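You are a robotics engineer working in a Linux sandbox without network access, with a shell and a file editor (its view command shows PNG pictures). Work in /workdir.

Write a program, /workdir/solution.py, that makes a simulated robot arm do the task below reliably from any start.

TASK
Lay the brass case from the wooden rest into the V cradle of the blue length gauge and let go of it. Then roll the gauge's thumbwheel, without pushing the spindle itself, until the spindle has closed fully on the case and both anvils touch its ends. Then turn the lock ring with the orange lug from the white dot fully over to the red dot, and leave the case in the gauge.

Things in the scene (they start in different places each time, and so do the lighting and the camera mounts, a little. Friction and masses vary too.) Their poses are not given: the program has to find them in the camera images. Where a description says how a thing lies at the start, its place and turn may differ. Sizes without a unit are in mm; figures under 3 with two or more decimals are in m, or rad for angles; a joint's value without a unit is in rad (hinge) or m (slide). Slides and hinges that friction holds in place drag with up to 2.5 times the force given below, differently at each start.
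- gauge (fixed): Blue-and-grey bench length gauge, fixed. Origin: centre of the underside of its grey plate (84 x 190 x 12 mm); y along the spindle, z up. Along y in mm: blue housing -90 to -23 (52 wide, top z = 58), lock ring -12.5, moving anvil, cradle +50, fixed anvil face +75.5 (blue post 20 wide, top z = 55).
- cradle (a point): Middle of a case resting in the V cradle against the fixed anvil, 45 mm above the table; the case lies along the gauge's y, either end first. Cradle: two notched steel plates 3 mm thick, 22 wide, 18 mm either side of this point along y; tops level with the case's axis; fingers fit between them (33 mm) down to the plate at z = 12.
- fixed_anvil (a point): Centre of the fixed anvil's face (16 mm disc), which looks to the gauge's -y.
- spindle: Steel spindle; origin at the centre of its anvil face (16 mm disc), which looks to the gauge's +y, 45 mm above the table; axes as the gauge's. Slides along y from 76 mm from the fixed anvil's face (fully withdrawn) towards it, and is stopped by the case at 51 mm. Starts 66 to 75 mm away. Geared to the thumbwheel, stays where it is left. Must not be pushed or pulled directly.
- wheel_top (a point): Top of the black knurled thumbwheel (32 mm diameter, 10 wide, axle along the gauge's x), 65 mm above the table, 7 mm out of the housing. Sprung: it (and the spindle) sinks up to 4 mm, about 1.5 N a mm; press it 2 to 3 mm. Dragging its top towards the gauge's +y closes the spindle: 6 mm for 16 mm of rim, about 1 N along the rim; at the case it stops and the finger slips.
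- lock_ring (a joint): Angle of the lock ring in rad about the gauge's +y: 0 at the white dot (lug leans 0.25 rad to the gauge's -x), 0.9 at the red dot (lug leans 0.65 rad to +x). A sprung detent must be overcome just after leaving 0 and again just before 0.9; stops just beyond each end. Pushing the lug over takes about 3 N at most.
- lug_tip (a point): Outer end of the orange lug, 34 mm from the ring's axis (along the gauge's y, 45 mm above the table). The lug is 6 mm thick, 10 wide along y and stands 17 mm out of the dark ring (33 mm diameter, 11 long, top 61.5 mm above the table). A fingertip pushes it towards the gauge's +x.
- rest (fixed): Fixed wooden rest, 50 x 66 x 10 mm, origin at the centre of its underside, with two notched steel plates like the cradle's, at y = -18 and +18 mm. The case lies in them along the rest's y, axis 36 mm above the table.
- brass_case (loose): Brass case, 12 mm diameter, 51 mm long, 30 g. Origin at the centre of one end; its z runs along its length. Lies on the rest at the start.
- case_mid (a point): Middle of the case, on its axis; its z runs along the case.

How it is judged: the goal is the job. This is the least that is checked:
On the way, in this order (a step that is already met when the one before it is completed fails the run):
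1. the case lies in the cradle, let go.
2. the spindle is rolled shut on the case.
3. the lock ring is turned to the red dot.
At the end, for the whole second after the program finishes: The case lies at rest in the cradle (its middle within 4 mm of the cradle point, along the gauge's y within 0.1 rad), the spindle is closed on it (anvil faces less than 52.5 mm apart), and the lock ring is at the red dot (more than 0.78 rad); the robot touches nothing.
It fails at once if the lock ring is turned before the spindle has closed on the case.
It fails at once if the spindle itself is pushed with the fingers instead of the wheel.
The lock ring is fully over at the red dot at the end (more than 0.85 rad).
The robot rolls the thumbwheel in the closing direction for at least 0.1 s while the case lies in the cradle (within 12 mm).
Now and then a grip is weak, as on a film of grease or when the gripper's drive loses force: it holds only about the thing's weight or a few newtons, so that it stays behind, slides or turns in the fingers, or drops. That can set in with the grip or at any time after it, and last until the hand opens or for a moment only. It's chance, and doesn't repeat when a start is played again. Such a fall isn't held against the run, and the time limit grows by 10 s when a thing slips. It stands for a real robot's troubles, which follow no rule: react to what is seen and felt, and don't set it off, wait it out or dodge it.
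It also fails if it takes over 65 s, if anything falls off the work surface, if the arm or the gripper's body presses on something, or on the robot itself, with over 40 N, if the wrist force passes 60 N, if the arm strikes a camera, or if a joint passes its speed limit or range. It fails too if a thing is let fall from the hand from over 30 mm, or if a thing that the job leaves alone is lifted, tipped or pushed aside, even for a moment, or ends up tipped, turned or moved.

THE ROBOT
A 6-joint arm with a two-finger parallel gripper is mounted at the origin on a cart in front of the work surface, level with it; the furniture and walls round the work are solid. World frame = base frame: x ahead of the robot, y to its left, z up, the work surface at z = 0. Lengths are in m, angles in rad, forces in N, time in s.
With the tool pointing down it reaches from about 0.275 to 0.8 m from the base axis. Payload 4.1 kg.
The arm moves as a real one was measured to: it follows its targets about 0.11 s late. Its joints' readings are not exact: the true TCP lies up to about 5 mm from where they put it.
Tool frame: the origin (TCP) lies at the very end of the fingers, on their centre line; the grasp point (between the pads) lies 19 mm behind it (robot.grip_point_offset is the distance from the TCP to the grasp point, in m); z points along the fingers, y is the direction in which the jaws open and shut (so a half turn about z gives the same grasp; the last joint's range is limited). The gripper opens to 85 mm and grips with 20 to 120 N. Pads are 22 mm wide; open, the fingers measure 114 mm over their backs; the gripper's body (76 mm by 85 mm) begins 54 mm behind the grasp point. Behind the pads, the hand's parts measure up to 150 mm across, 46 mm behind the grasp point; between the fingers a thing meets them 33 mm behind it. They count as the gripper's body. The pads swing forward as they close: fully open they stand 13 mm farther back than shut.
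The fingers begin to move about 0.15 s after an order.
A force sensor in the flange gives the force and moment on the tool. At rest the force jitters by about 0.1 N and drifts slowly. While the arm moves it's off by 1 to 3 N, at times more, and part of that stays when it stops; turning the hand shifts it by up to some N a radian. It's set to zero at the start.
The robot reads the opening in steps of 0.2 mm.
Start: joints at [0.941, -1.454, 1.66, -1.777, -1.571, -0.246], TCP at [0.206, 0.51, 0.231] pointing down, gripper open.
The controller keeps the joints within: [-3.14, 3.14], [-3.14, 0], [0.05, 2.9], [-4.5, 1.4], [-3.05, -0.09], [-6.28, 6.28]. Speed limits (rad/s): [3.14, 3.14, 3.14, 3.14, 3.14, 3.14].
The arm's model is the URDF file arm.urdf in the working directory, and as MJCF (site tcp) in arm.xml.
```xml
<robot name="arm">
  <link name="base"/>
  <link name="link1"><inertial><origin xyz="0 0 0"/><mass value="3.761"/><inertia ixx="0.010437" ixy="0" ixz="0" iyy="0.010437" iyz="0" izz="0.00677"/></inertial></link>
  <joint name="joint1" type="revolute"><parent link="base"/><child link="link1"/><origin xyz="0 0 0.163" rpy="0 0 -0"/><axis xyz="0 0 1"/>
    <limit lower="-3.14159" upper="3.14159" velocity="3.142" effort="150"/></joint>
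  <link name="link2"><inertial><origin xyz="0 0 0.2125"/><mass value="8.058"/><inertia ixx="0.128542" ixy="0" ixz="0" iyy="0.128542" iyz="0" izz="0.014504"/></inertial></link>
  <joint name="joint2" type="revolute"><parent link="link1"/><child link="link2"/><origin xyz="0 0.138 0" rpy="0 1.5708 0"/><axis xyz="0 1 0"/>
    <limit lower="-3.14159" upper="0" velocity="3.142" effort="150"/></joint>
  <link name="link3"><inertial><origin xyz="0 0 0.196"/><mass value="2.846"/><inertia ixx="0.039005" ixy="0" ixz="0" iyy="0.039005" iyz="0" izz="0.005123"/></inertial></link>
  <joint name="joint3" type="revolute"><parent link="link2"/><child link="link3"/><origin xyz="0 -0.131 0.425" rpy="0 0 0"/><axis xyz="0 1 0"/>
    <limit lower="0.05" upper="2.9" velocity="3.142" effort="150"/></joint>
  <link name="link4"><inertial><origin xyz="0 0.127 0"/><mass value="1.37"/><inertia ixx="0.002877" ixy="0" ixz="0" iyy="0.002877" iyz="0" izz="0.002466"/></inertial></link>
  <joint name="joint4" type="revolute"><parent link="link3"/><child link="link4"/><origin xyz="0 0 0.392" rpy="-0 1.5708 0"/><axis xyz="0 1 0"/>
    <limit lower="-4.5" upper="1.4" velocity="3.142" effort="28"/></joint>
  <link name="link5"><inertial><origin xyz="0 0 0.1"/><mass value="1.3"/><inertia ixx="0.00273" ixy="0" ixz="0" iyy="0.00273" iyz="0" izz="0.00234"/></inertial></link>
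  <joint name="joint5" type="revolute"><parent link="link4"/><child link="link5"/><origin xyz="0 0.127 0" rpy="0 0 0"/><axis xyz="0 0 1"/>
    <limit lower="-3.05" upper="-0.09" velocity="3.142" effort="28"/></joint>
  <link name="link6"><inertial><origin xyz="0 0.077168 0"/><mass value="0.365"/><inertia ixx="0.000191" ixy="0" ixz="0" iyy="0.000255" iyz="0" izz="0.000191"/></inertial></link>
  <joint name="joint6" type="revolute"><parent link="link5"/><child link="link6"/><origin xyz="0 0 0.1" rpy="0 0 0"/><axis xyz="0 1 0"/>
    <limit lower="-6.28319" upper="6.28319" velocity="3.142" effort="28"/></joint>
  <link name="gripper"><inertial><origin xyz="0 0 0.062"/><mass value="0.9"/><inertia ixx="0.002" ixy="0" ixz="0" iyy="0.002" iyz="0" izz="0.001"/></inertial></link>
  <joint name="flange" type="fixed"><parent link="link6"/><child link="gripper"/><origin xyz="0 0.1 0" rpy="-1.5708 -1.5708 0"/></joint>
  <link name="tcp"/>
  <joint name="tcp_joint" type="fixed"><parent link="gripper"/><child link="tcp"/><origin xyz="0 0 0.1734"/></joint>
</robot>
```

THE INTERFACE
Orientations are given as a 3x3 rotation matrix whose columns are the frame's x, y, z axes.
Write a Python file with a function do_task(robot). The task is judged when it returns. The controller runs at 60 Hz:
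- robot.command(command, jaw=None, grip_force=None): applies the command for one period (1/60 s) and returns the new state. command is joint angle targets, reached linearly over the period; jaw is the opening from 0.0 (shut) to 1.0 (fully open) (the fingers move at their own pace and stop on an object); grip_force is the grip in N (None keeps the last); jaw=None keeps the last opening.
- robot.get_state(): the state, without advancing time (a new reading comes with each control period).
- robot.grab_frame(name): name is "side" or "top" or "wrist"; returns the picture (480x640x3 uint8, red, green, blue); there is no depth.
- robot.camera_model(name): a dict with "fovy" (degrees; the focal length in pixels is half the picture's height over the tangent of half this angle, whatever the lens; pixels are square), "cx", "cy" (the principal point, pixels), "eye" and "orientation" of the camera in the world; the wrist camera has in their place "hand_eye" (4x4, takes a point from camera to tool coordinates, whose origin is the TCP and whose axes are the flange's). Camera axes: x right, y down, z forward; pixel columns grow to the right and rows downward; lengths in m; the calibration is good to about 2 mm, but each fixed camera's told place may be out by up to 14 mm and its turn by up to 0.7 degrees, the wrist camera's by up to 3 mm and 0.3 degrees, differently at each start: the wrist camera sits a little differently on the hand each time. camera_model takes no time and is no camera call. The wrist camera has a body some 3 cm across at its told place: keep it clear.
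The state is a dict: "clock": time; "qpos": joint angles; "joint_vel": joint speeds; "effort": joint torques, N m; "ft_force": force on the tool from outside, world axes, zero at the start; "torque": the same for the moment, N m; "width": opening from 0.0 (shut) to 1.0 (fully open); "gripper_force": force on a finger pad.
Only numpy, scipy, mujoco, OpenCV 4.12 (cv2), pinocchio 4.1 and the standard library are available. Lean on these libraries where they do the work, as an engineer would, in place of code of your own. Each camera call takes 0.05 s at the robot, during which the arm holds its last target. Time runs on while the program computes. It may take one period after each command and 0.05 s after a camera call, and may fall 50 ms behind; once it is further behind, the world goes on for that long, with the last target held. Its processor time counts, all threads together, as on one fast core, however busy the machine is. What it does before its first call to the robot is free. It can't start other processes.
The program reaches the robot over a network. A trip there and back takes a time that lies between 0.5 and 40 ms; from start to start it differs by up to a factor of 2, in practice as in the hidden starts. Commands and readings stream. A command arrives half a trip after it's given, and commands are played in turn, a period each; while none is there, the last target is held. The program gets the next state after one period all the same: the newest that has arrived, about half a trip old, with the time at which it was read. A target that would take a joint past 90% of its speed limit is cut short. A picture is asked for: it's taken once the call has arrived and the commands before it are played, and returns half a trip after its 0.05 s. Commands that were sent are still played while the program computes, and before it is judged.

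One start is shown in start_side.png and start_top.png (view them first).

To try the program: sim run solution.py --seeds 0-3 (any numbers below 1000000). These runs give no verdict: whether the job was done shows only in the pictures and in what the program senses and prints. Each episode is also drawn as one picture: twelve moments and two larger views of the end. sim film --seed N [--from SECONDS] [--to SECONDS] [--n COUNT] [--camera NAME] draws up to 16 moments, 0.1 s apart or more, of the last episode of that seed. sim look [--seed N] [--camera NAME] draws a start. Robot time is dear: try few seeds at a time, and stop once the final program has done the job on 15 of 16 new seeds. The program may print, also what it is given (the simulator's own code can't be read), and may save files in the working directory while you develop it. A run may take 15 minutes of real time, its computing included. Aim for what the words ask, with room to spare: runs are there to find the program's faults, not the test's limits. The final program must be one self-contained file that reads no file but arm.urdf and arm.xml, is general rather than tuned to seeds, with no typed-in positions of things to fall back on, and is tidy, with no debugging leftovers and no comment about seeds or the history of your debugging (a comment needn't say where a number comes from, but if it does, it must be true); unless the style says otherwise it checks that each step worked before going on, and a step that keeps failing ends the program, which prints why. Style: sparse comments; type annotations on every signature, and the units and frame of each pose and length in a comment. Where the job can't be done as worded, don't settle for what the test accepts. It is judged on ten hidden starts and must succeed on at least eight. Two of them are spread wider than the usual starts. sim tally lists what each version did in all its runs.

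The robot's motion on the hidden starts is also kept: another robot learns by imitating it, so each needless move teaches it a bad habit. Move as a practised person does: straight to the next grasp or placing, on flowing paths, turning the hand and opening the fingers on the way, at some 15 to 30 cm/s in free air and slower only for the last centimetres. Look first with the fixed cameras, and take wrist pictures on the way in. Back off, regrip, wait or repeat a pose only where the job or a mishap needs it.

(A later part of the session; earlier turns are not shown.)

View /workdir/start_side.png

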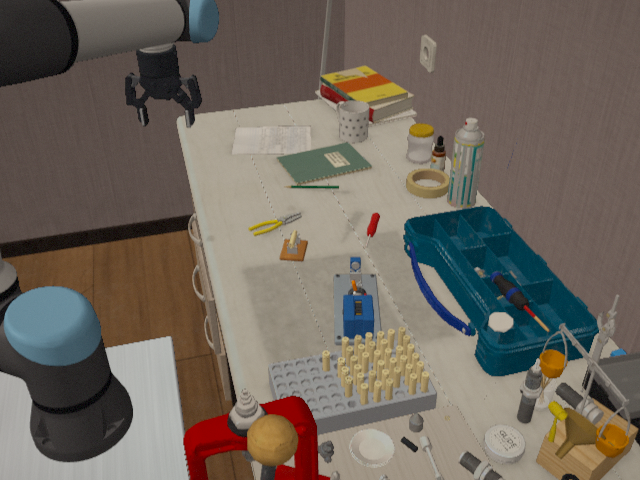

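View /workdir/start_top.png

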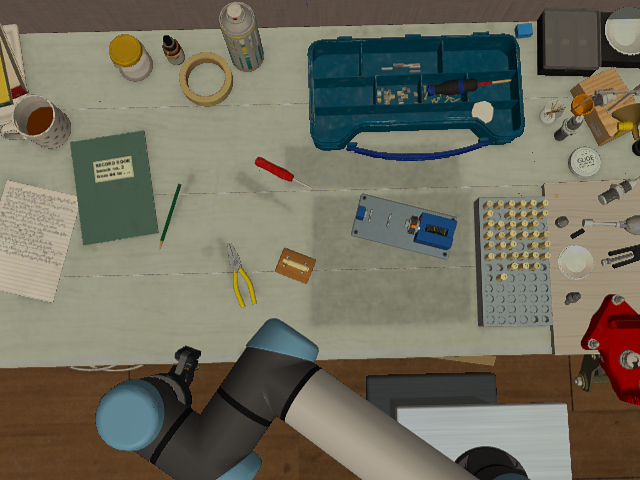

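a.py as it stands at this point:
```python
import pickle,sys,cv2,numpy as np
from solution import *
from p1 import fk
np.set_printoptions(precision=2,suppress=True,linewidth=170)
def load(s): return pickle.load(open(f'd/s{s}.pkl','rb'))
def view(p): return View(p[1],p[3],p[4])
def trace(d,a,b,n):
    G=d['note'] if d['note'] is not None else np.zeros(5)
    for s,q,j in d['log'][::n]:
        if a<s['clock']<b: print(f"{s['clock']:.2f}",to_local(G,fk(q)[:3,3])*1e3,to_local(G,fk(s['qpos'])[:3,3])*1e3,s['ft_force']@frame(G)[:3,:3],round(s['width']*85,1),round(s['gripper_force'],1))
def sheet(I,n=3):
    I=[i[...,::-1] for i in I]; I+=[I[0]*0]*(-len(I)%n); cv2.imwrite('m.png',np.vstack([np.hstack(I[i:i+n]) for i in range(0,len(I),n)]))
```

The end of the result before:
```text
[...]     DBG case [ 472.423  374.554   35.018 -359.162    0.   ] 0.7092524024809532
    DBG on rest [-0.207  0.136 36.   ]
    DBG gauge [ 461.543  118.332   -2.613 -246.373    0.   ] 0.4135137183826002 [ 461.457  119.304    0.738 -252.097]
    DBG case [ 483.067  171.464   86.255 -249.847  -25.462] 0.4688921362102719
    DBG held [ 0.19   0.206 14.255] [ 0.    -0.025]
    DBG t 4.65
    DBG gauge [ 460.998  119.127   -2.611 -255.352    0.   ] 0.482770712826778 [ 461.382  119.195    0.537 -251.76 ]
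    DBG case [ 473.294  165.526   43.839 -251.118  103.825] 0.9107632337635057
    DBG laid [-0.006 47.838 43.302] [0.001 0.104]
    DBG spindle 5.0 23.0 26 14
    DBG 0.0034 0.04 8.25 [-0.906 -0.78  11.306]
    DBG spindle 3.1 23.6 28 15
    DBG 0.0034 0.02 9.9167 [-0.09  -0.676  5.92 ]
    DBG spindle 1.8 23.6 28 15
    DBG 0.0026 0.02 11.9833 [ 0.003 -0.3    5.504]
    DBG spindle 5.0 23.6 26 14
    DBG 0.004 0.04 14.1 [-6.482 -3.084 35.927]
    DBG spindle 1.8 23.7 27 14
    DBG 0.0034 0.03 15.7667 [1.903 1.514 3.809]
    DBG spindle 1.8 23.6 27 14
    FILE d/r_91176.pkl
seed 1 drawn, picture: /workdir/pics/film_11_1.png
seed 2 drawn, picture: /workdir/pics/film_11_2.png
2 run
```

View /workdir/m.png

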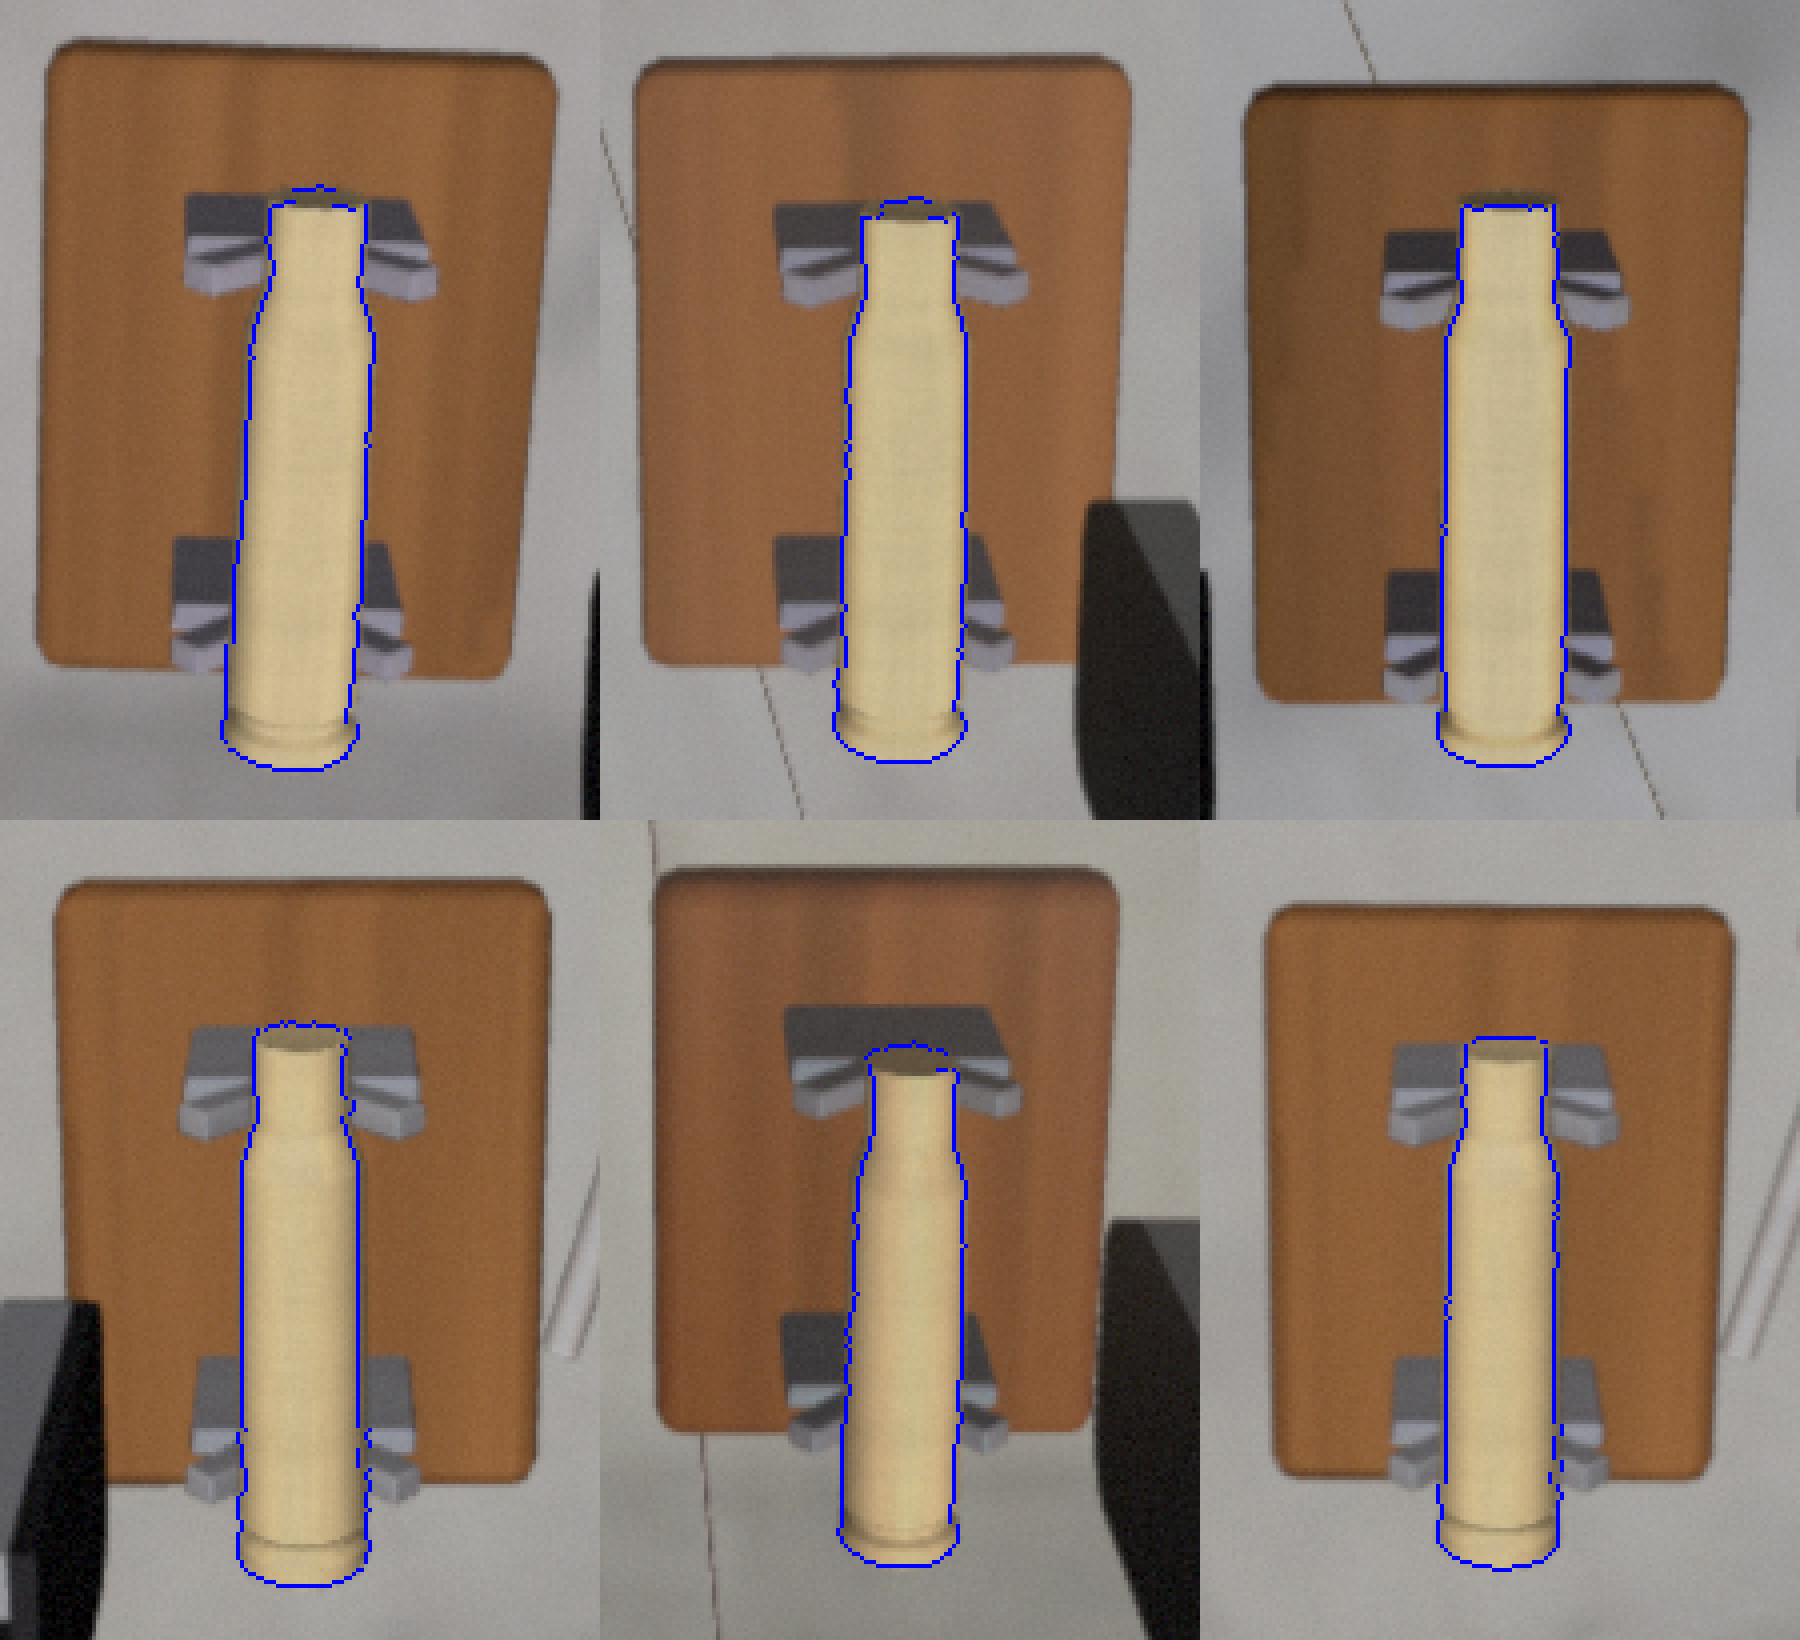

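```bash
cd /workdir; python -c "
from a import *
d=load(1);e=load(2);trace(e,7.7,9.6,2);print();trace(e,11.9,13.3,1)
sheet([p[1] for p in d['pics'][2:4]+e['pics'][4:]])
v=view(d['pics'][3]); print([ (v.footprint(o,.033)[1:],o.mean(0)) for o in v.outlines(BLUE,5)])"
```

View /workdir/m.png

```text
7.73 [ -0.  -65.   67.5] [ -0.01 -65.    69.  ] [0.05 0.02 0.11] 0.0 0.0
7.77 [ -0.  -65.   66.5] [  0.01 -65.01  68.93] [-0.11  0.16  0.16] 0.0 0.0
7.80 [ -0.  -65.   65.5] [  0.04 -64.99  68.67] [-0.22  0.01  0.53] 0.0 0.0
7.83 [ -0.  -65.   64.5] [  0.07 -65.    68.15] [ 0.13 -0.51  0.28] 0.0 0.0
7.87 [ -0.  -65.   63.5] [  0.06 -64.99  67.41] [-0.58  0.04  0.31] 0.0 0.0
7.90 [ -0.  -65.   62.5] [  0.04 -64.99  66.54] [-0.68 -0.46 -0.04] 0.0 0.0
7.93 [ -0.   -65.    61.72] [  0.05 -65.    65.63] [ 0.02 -0.33  0.61] 0.0 0.0
7.97 [  0.  -65.   61.6] [  0.09 -65.    64.7 ] [-0.08 -0.35  2.75] 0.0 1.1
8.00 [  0.  -65.   61.6] [  0.09 -64.99  63.78] [-0.61 -0.83  4.93] -0.0 2.5
8.03 [  0.  -65.   61.6] [  0.12 -65.01  63.02] [-1.39 -0.79  6.46] -0.0 3.5
8.07 [  0.  -65.   61.6] [  0.11 -65.01  62.48] [-1.56 -0.18  6.34] -0.0 3.3
8.10 [  0.  -65.   61.6] [  0.18 -65.    62.23] [ 0.85 -0.47  4.09] -0.0 1.3
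8.13 [  0.  -65.   61.6] [  0.26 -64.99  62.09] [1.36 0.63 2.36] 0.0 0.0
8.17 [  0.  -65.   61.6] [  0.33 -65.01  62.05] [1.54 1.62 3.98] 0.0 0.9
8.20 [  0.  -65.   61.6] [  0.37 -65.    62.03] [0.19 0.11 9.62] -0.0 4.6
8.23 [  0.  -65.   61.6] [  0.42 -65.01  62.06] [-1.36 -2.05 13.55] -0.0 7.8
8.27 [ -0.   -64.77  61.6 ] [  0.48 -64.98  62.08] [-3.73 -1.65 17.05] -0.0 10.6
8.30 [ -0.   -63.89  61.6 ] [  0.52 -64.98  62.13] [-2.36 -0.18 12.66] -0.0 7.5
8.33 [ -0.   -62.56  61.6 ] [  0.55 -64.93  62.16] [ 1.7  -0.98  2.65] 0.0 0.4
8.37 [ -0.   -61.23  61.6 ] [  0.57 -64.75  62.18] [ 2.11 -0.8   3.28] 0.0 0.0
8.40 [ -0.   -59.89  61.6 ] [  0.59 -64.26  62.2 ] [2.59 0.83 3.45] 0.0 0.0
8.43 [ -0.   -58.56  61.6 ] [  0.62 -63.44  62.22] [2.69 2.32 3.78] 0.0 0.2
8.47 [ -0.   -57.23  61.6 ] [  0.63 -62.39  62.23] [2.59 3.43 6.92] 0.0 2.1
8.50 [ -0.   -55.89  61.6 ] [  0.66 -61.23  62.25] [ 0.77  2.11 11.9 ] 0.0 5.9
8.53 [ -0.   -54.56  61.6 ] [  0.67 -59.97  62.26] [-0.6   0.15 16.2 ] 0.0 8.8
8.57 [ -0.   -53.23  61.6 ] [  0.69 -58.69  62.29] [-1.12 -2.55 17.27] 0.0 10.5
8.60 [ -0.   -51.89  61.6 ] [  0.69 -57.36  62.31] [-3.01 -2.93 20.09] 0.0 12.6
8.63 [ -0.   -50.56  61.6 ] [  0.67 -56.04  62.28] [-4.33 -2.07 21.81] 0.0 13.9
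8.67 [ -0.   -49.23  61.6 ] [  0.68 -54.72  62.3 ] [-3.93 -0.23 19.05] 0.0 12.0
8.70 [ -0.  -47.9  61.6] [  0.64 -53.39  62.27] [-2.65 -0.37 14.95] 0.0 9.2
8.73 [ -0.   -47.11  62.05] [  0.67 -52.06  62.29] [ 0.62 -0.37  7.06] 0.0 4.5
8.77 [ -0.  -47.   63.4] [  0.63 -50.73  62.27] [ 1.73 -0.86  2.29] 0.0 0.5
8.80 [ -0.   -47.    65.73] [  0.58 -49.47  62.28] [ 2.39 -0.93  2.52] 0.0 0.0
8.83 [ -0.   -47.    67.79] [  0.48 -48.44  62.52] [2.43 0.66 2.53] 0.0 0.0
8.87 [ -0.   -47.    68.84] [  0.32 -47.82  63.18] [-0.02 -1.    5.47] -0.0 3.9
8.90 [  0. -47.  69.] [  0.18 -47.44  64.38] [ 1.23 -0.21  0.4 ] 0.0 0.0
8.93 [  0. -47.  69.] [  0.09 -47.22  65.81] [ 0.05  0.39 -0.51] 0.0 0.0
9.05 [ -0.   -47.24  69.  ] [  0.1  -46.99  68.62] [ 0.42 -0.19 -0.11] 0.0 0.0
9.08 [ -0.   -48.14  69.  ] [  0.08 -46.99  68.81] [ 0.19  0.37 -0.32] 0.0 0.0
9.12 [ -0.   -50.13  69.  ] [  0.06 -47.04  68.91] [0.11 0.41 0.31] 0.0 0.0
9.15 [ -0.   -53.11  69.  ] [  0.05 -47.25  68.96] [ 0.47  0.29 -0.43] 0.0 0.0
9.18 [ -0.   -56.44  69.  ] [  0.04 -47.8   68.98] [ 0.41  0.92 -0.59] 0.0 0.0
9.22 [ -0.   -59.77  69.  ] [  0.03 -49.02  69.01] [ 0.38  1.17 -0.99] 0.0 0.0
9.25 [ -0.  -62.5  69. ] [ -0.05 -50.98  68.95] [ 0.37  1.28 -0.49] 0.0 0.0
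9.28 [ -0.   -64.22  69.  ] [ -0.02 -53.49  68.98] [ 0.59  0.2  -0.22] 0.0 0.0
9.32 [ -0.   -64.89  69.  ] [ -0.   -56.28  68.99] [-0.1  -0.1  -0.08] 0.0 0.0
9.35 [ -0.   -65.    68.85] [  0.   -58.98  68.98] [0.68 0.39 0.48] 0.0 0.0
9.38 [ -0. -65.  68.] [  0.   -61.19  68.98] [-0.39 -0.66  0.42] 0.0 0.0
9.42 [ -0. -65.  67.] [  0.07 -62.78  69.02] [-0.41 -0.54  0.09] 0.0 0.0
9.45 [ -0. -65.  66.] [  0.08 -63.77  68.87] [-0.01 -0.08  0.11] 0.0 0.0
9.48 [ -0. -65.  65.] [  0.1  -64.33  68.46] [-0.3   0.08  0.3 ] 0.0 0.0
9.52 [ -0. -65.  64.] [  0.09 -64.65  67.81] [-0.15 -0.33  0.39] 0.0 0.0
9.55 [ -0. -65.  63.] [  0.06 -64.82  66.98] [0.05 0.15 0.11] 0.0 0.0
9.58 [ -0.   -65.    62.01] [  0.06 -64.9   66.11] [ 0.41 -0.02  0.02] 0.0 0.0

11.92 [ -0.  -65.   62.4] [  0.29 -64.99  62.77] [-1.25 -0.31  8.21] -0.0 4.6
11.93 [ -0.  -65.   62.4] [  0.27 -64.99  62.73] [-0.54 -0.09  7.49] -0.0 4.2
11.95 [ -0.  -65.   62.4] [  0.28 -64.99  62.73] [-0.   -0.42  6.06] -0.0 2.9
11.97 [ -0.  -65.   62.4] [  0.31 -64.99  62.73] [ 0.73 -0.35  3.59] -0.0 1.3
11.98 [ -0.  -65.   62.4] [  0.32 -64.99  62.74] [ 1.45 -0.28  2.18] 0.0 0.2
12.00 [ -0.   -64.83  62.4 ] [  0.31 -64.98  62.72] [1.78 0.18 2.15] 0.0 0.0
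12.02 [ -0.   -64.67  62.4 ] [  0.33 -65.    62.74] [1.57 0.72 2.  ] 0.0 0.0
12.03 [ -0.   -64.43  62.4 ] [  0.33 -65.    62.74] [2.02 1.34 2.43] 0.0 0.0
12.05 [ -0.   -64.09  62.4 ] [  0.33 -64.99  62.73] [1.88 1.4  3.19] 0.0 0.6
12.07 [ -0.   -63.76  62.4 ] [  0.31 -64.95  62.73] [1.23 0.79 4.68] 0.0 1.9
12.08 [ -0.   -63.43  62.4 ] [  0.31 -64.88  62.73] [ 0.16 -0.22  7.57] -0.0 3.8
12.10 [ -0.   -63.09  62.4 ] [  0.29 -64.83  62.72] [-0.1  -1.31  8.6 ] -0.0 4.9
12.12 [ -0.   -62.76  62.4 ] [  0.31 -64.74  62.72] [-0.32 -1.61  8.21] -0.0 5.0
12.13 [ -0.   -62.43  62.4 ] [  0.34 -64.6   62.73] [-0.53 -1.52  7.71] -0.0 4.9
12.15 [ -0.   -62.09  62.4 ] [  0.33 -64.42  62.73] [-0.71 -0.57  8.12] 0.0 4.7
12.17 [ -0.   -61.76  62.4 ] [  0.34 -64.2   62.73] [-0.99 -0.1   7.42] 0.0 4.8
12.18 [ -0.   -61.43  62.4 ] [  0.33 -63.96  62.74] [-0.57 -0.08  7.31] -0.0 4.3
12.20 [ -0.   -61.09  62.4 ] [  0.32 -63.68  62.73] [-0.25 -0.51  5.74] -0.0 3.1
12.22 [ -0.   -60.76  62.4 ] [  0.36 -63.41  62.74] [ 0.85 -0.68  4.52] -0.0 2.1
12.23 [ -0.   -60.43  62.4 ] [  0.34 -63.1   62.74] [ 1.54 -0.54  3.02] 0.0 1.0
12.25 [ -0.   -60.09  62.4 ] [  0.34 -62.8   62.74] [ 1.77 -0.37  1.51] 0.0 0.1
12.27 [ -0.   -59.76  62.4 ] [  0.35 -62.49  62.75] [ 1.76 -0.32  2.29] 0.0 0.3
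12.28 [ -0.   -59.43  62.4 ] [  0.33 -62.17  62.73] [ 1.4  -0.49  1.87] 0.0 0.0
12.30 [ -0.   -59.09  62.4 ] [  0.33 -61.83  62.74] [1.49 0.06 2.01] 0.0 0.0
12.32 [ -0.   -58.76  62.4 ] [  0.34 -61.52  62.74] [1.33 0.18 1.98] 0.0 0.0
12.33 [ -0.   -58.43  62.4 ] [  0.34 -61.18  62.74] [1.9  0.36 1.78] 0.0 0.0
12.35 [ -0.   -58.09  62.4 ] [  0.34 -60.86  62.74] [1.92 1.34 2.08] 0.0 0.0
12.37 [ -0.   -57.76  62.4 ] [  0.33 -60.51  62.73] [1.27 1.01 2.18] 0.0 0.4
12.38 [ -0.   -57.43  62.4 ] [  0.34 -60.19  62.74] [1.04 1.37 3.3 ] 0.0 0.9
12.40 [ -0.   -57.09  62.4 ] [  0.34 -59.86  62.73] [0.83 1.27 4.87] 0.0 1.9
12.42 [ -0.   -56.76  62.4 ] [  0.34 -59.53  62.73] [0.41 0.78 6.04] 0.0 2.9
12.43 [ -0.   -56.43  62.4 ] [  0.35 -59.2   62.75] [-0.61 -0.49  8.29] 0.0 4.5
12.45 [ -0.   -56.09  62.4 ] [  0.33 -58.86  62.73] [-0.19 -1.12  8.12] 0.0 4.7
12.47 [ -0.   -55.76  62.4 ] [  0.33 -58.53  62.74] [-0.63 -2.15  8.25] 0.0 5.0
12.48 [ -0.   -55.43  62.4 ] [  0.33 -58.19  62.73] [-0.27 -2.08  8.21] 0.0 5.0
12.50 [ -0.   -55.09  62.4 ] [  0.33 -57.85  62.74] [-0.25 -1.93  6.71] 0.0 4.3
12.52 [ -0.   -54.76  62.4 ] [  0.32 -57.54  62.73] [-0.79 -1.72  8.4 ] 0.0 5.3
12.53 [ -0.   -54.43  62.4 ] [  0.33 -57.21  62.73] [-1.22 -0.76  7.63] 0.0 4.9
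12.55 [ -0.   -54.09  62.4 ] [  0.34 -56.86  62.74] [-0.94 -1.    7.36] 0.0 4.7
12.57 [ -0.   -53.76  62.4 ] [  0.34 -56.54  62.75] [-0.49 -0.47  6.14] 0.0 3.9
12.58 [ -0.   -53.43  62.4 ] [  0.34 -56.18  62.73] [ 0.1  -0.72  3.92] 0.0 2.2
12.60 [ -0.   -53.09  62.4 ] [  0.35 -55.86  62.75] [ 0.62 -1.16  1.87] 0.0 0.8
12.62 [ -0.   -52.76  62.4 ] [  0.33 -55.52  62.75] [ 1.42 -0.48  1.66] 0.0 0.1
12.63 [ -0.   -52.43  62.4 ] [  0.34 -55.2   62.75] [ 1.33 -1.1   1.62] 0.0 0.0
12.65 [ -0.   -52.09  62.4 ] [  0.34 -54.87  62.74] [ 1.11 -0.51  2.1 ] 0.0 0.2
12.67 [ -0.   -51.76  62.4 ] [  0.34 -54.53  62.73] [1.04 0.02 1.75] 0.0 0.0
12.68 [ -0.   -51.43  62.4 ] [  0.33 -54.19  62.74] [1.04 0.12 2.46] 0.0 0.1
12.70 [ -0.   -51.09  62.4 ] [  0.32 -53.87  62.73] [1.55 0.64 2.74] 0.0 0.2
12.72 [ -0.   -50.76  62.4 ] [  0.33 -53.52  62.74] [1.35 0.81 3.35] 0.0 0.8
12.73 [ -0.   -50.43  62.4 ] [  0.33 -53.2   62.74] [0.91 0.7  4.66] 0.0 2.0
12.75 [ -0.   -50.09  62.4 ] [  0.34 -52.87  62.74] [0.02 0.4  7.42] 0.0 3.9
12.77 [ -0.   -49.76  62.4 ] [  0.32 -52.54  62.73] [-0.27 -0.78  8.26] 0.0 4.6
12.78 [ -0.   -49.43  62.4 ] [  0.33 -52.2   62.73] [-0.62 -1.28  8.49] 0.0 5.1
12.80 [ -0.   -49.09  62.4 ] [  0.33 -51.87  62.74] [-0.55 -1.42  8.35] 0.0 5.1
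12.82 [ -0.   -48.76  62.4 ] [  0.32 -51.53  62.72] [-0.95 -1.16  7.23] 0.0 4.2
12.83 [ -0.   -48.43  62.4 ] [  0.33 -51.2   62.74] [-1.55 -0.78  9.2 ] 0.0 5.4
12.85 [ -0.   -48.09  62.4 ] [  0.33 -50.87  62.73] [-1.77  0.19  8.39] 0.0 4.8
12.87 [ -0.   -47.72  62.42] [  0.34 -50.53  62.74] [-1.13  0.11  6.5 ] 0.0 3.4
12.88 [ -0.   -47.29  62.61] [  0.34 -50.21  62.74] [ 0.33 -0.28  3.31] 0.0 1.5
12.90 [ -0.   -47.06  62.98] [  0.34 -49.86  62.74] [ 0.76 -0.34  1.86] 0.0 0.3
12.92 [ -0.  -47.   63.6] [  0.33 -49.54  62.74] [ 0.79 -0.    1.77] 0.0 0.0
12.93 [ -0.   -47.    64.47] [  0.33 -49.21  62.72] [ 1.37 -0.17  1.81] 0.0 0.0
12.95 [ -0.   -47.    65.59] [  0.33 -48.85  62.75] [1.8  0.06 3.36] 0.0 1.0
12.97 [ -0.   -47.    66.77] [  0.28 -48.52  62.79] [0.15 1.29 6.81] -0.0 3.7
12.98 [ -0.  -47.   67.7] [  0.28 -48.2   62.92] [-0.05  0.21  6.24] -0.0 4.2
13.00 [ -0.   -47.    68.38] [  0.24 -47.9   63.13] [-0.16 -0.44  4.49] 0.0 3.2
13.02 [ -0.   -47.    68.81] [  0.23 -47.7   63.49] [-0.27 -0.58  2.75] 0.0 2.0
13.03 [ -0.   -47.    68.97] [  0.17 -47.52  63.95] [1.02 0.12 0.04] 0.0 0.0
13.05 [ -0. -47.  69.] [  0.12 -47.39  64.53] [1.56 1.61 0.73] 0.0 0.0
13.07 [  0. -47.  69.] [  0.12 -47.29  65.23] [ 0.52 -0.15  0.9 ] 0.0 1.0
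13.08 [  0. -47.  69.] [  0.09 -47.22  65.89] [ 0.19  0.08 -0.44] 0.0 0.0
13.10 [  0. -47.  69.] [  0.03 -47.15  66.49] [0.41 0.35 0.34] 0.0 0.0
13.20 [ -0.   -47.24  69.  ] [  0.09 -47.    68.61] [ 0.05  0.06 -0.12] 0.0 0.0
13.22 [ -0.   -47.51  69.  ] [  0.07 -47.01  68.71] [-0.01 -0.13 -0.3 ] 0.0 0.0
13.23 [ -0.   -48.14  69.  ] [  0.05 -47.    68.79] [-0.21  0.09 -0.16] 0.0 0.0
13.25 [ -0.   -49.01  69.  ] [  0.07 -46.99  68.87] [-0.43  0.22  0.43] 0.0 0.0
13.27 [ -0.   -50.13  69.  ] [  0.05 -47.05  68.9 ] [-0.08  0.28 -0.23] 0.0 0.0
13.28 [ -0.  -51.5  69. ] [  0.07 -47.12  68.96] [ 0.24  0.22 -0.24] 0.0 0.0
[((0.021820058822631837, 0.015873315811157227), array([350.1 , 272.04]))]
```

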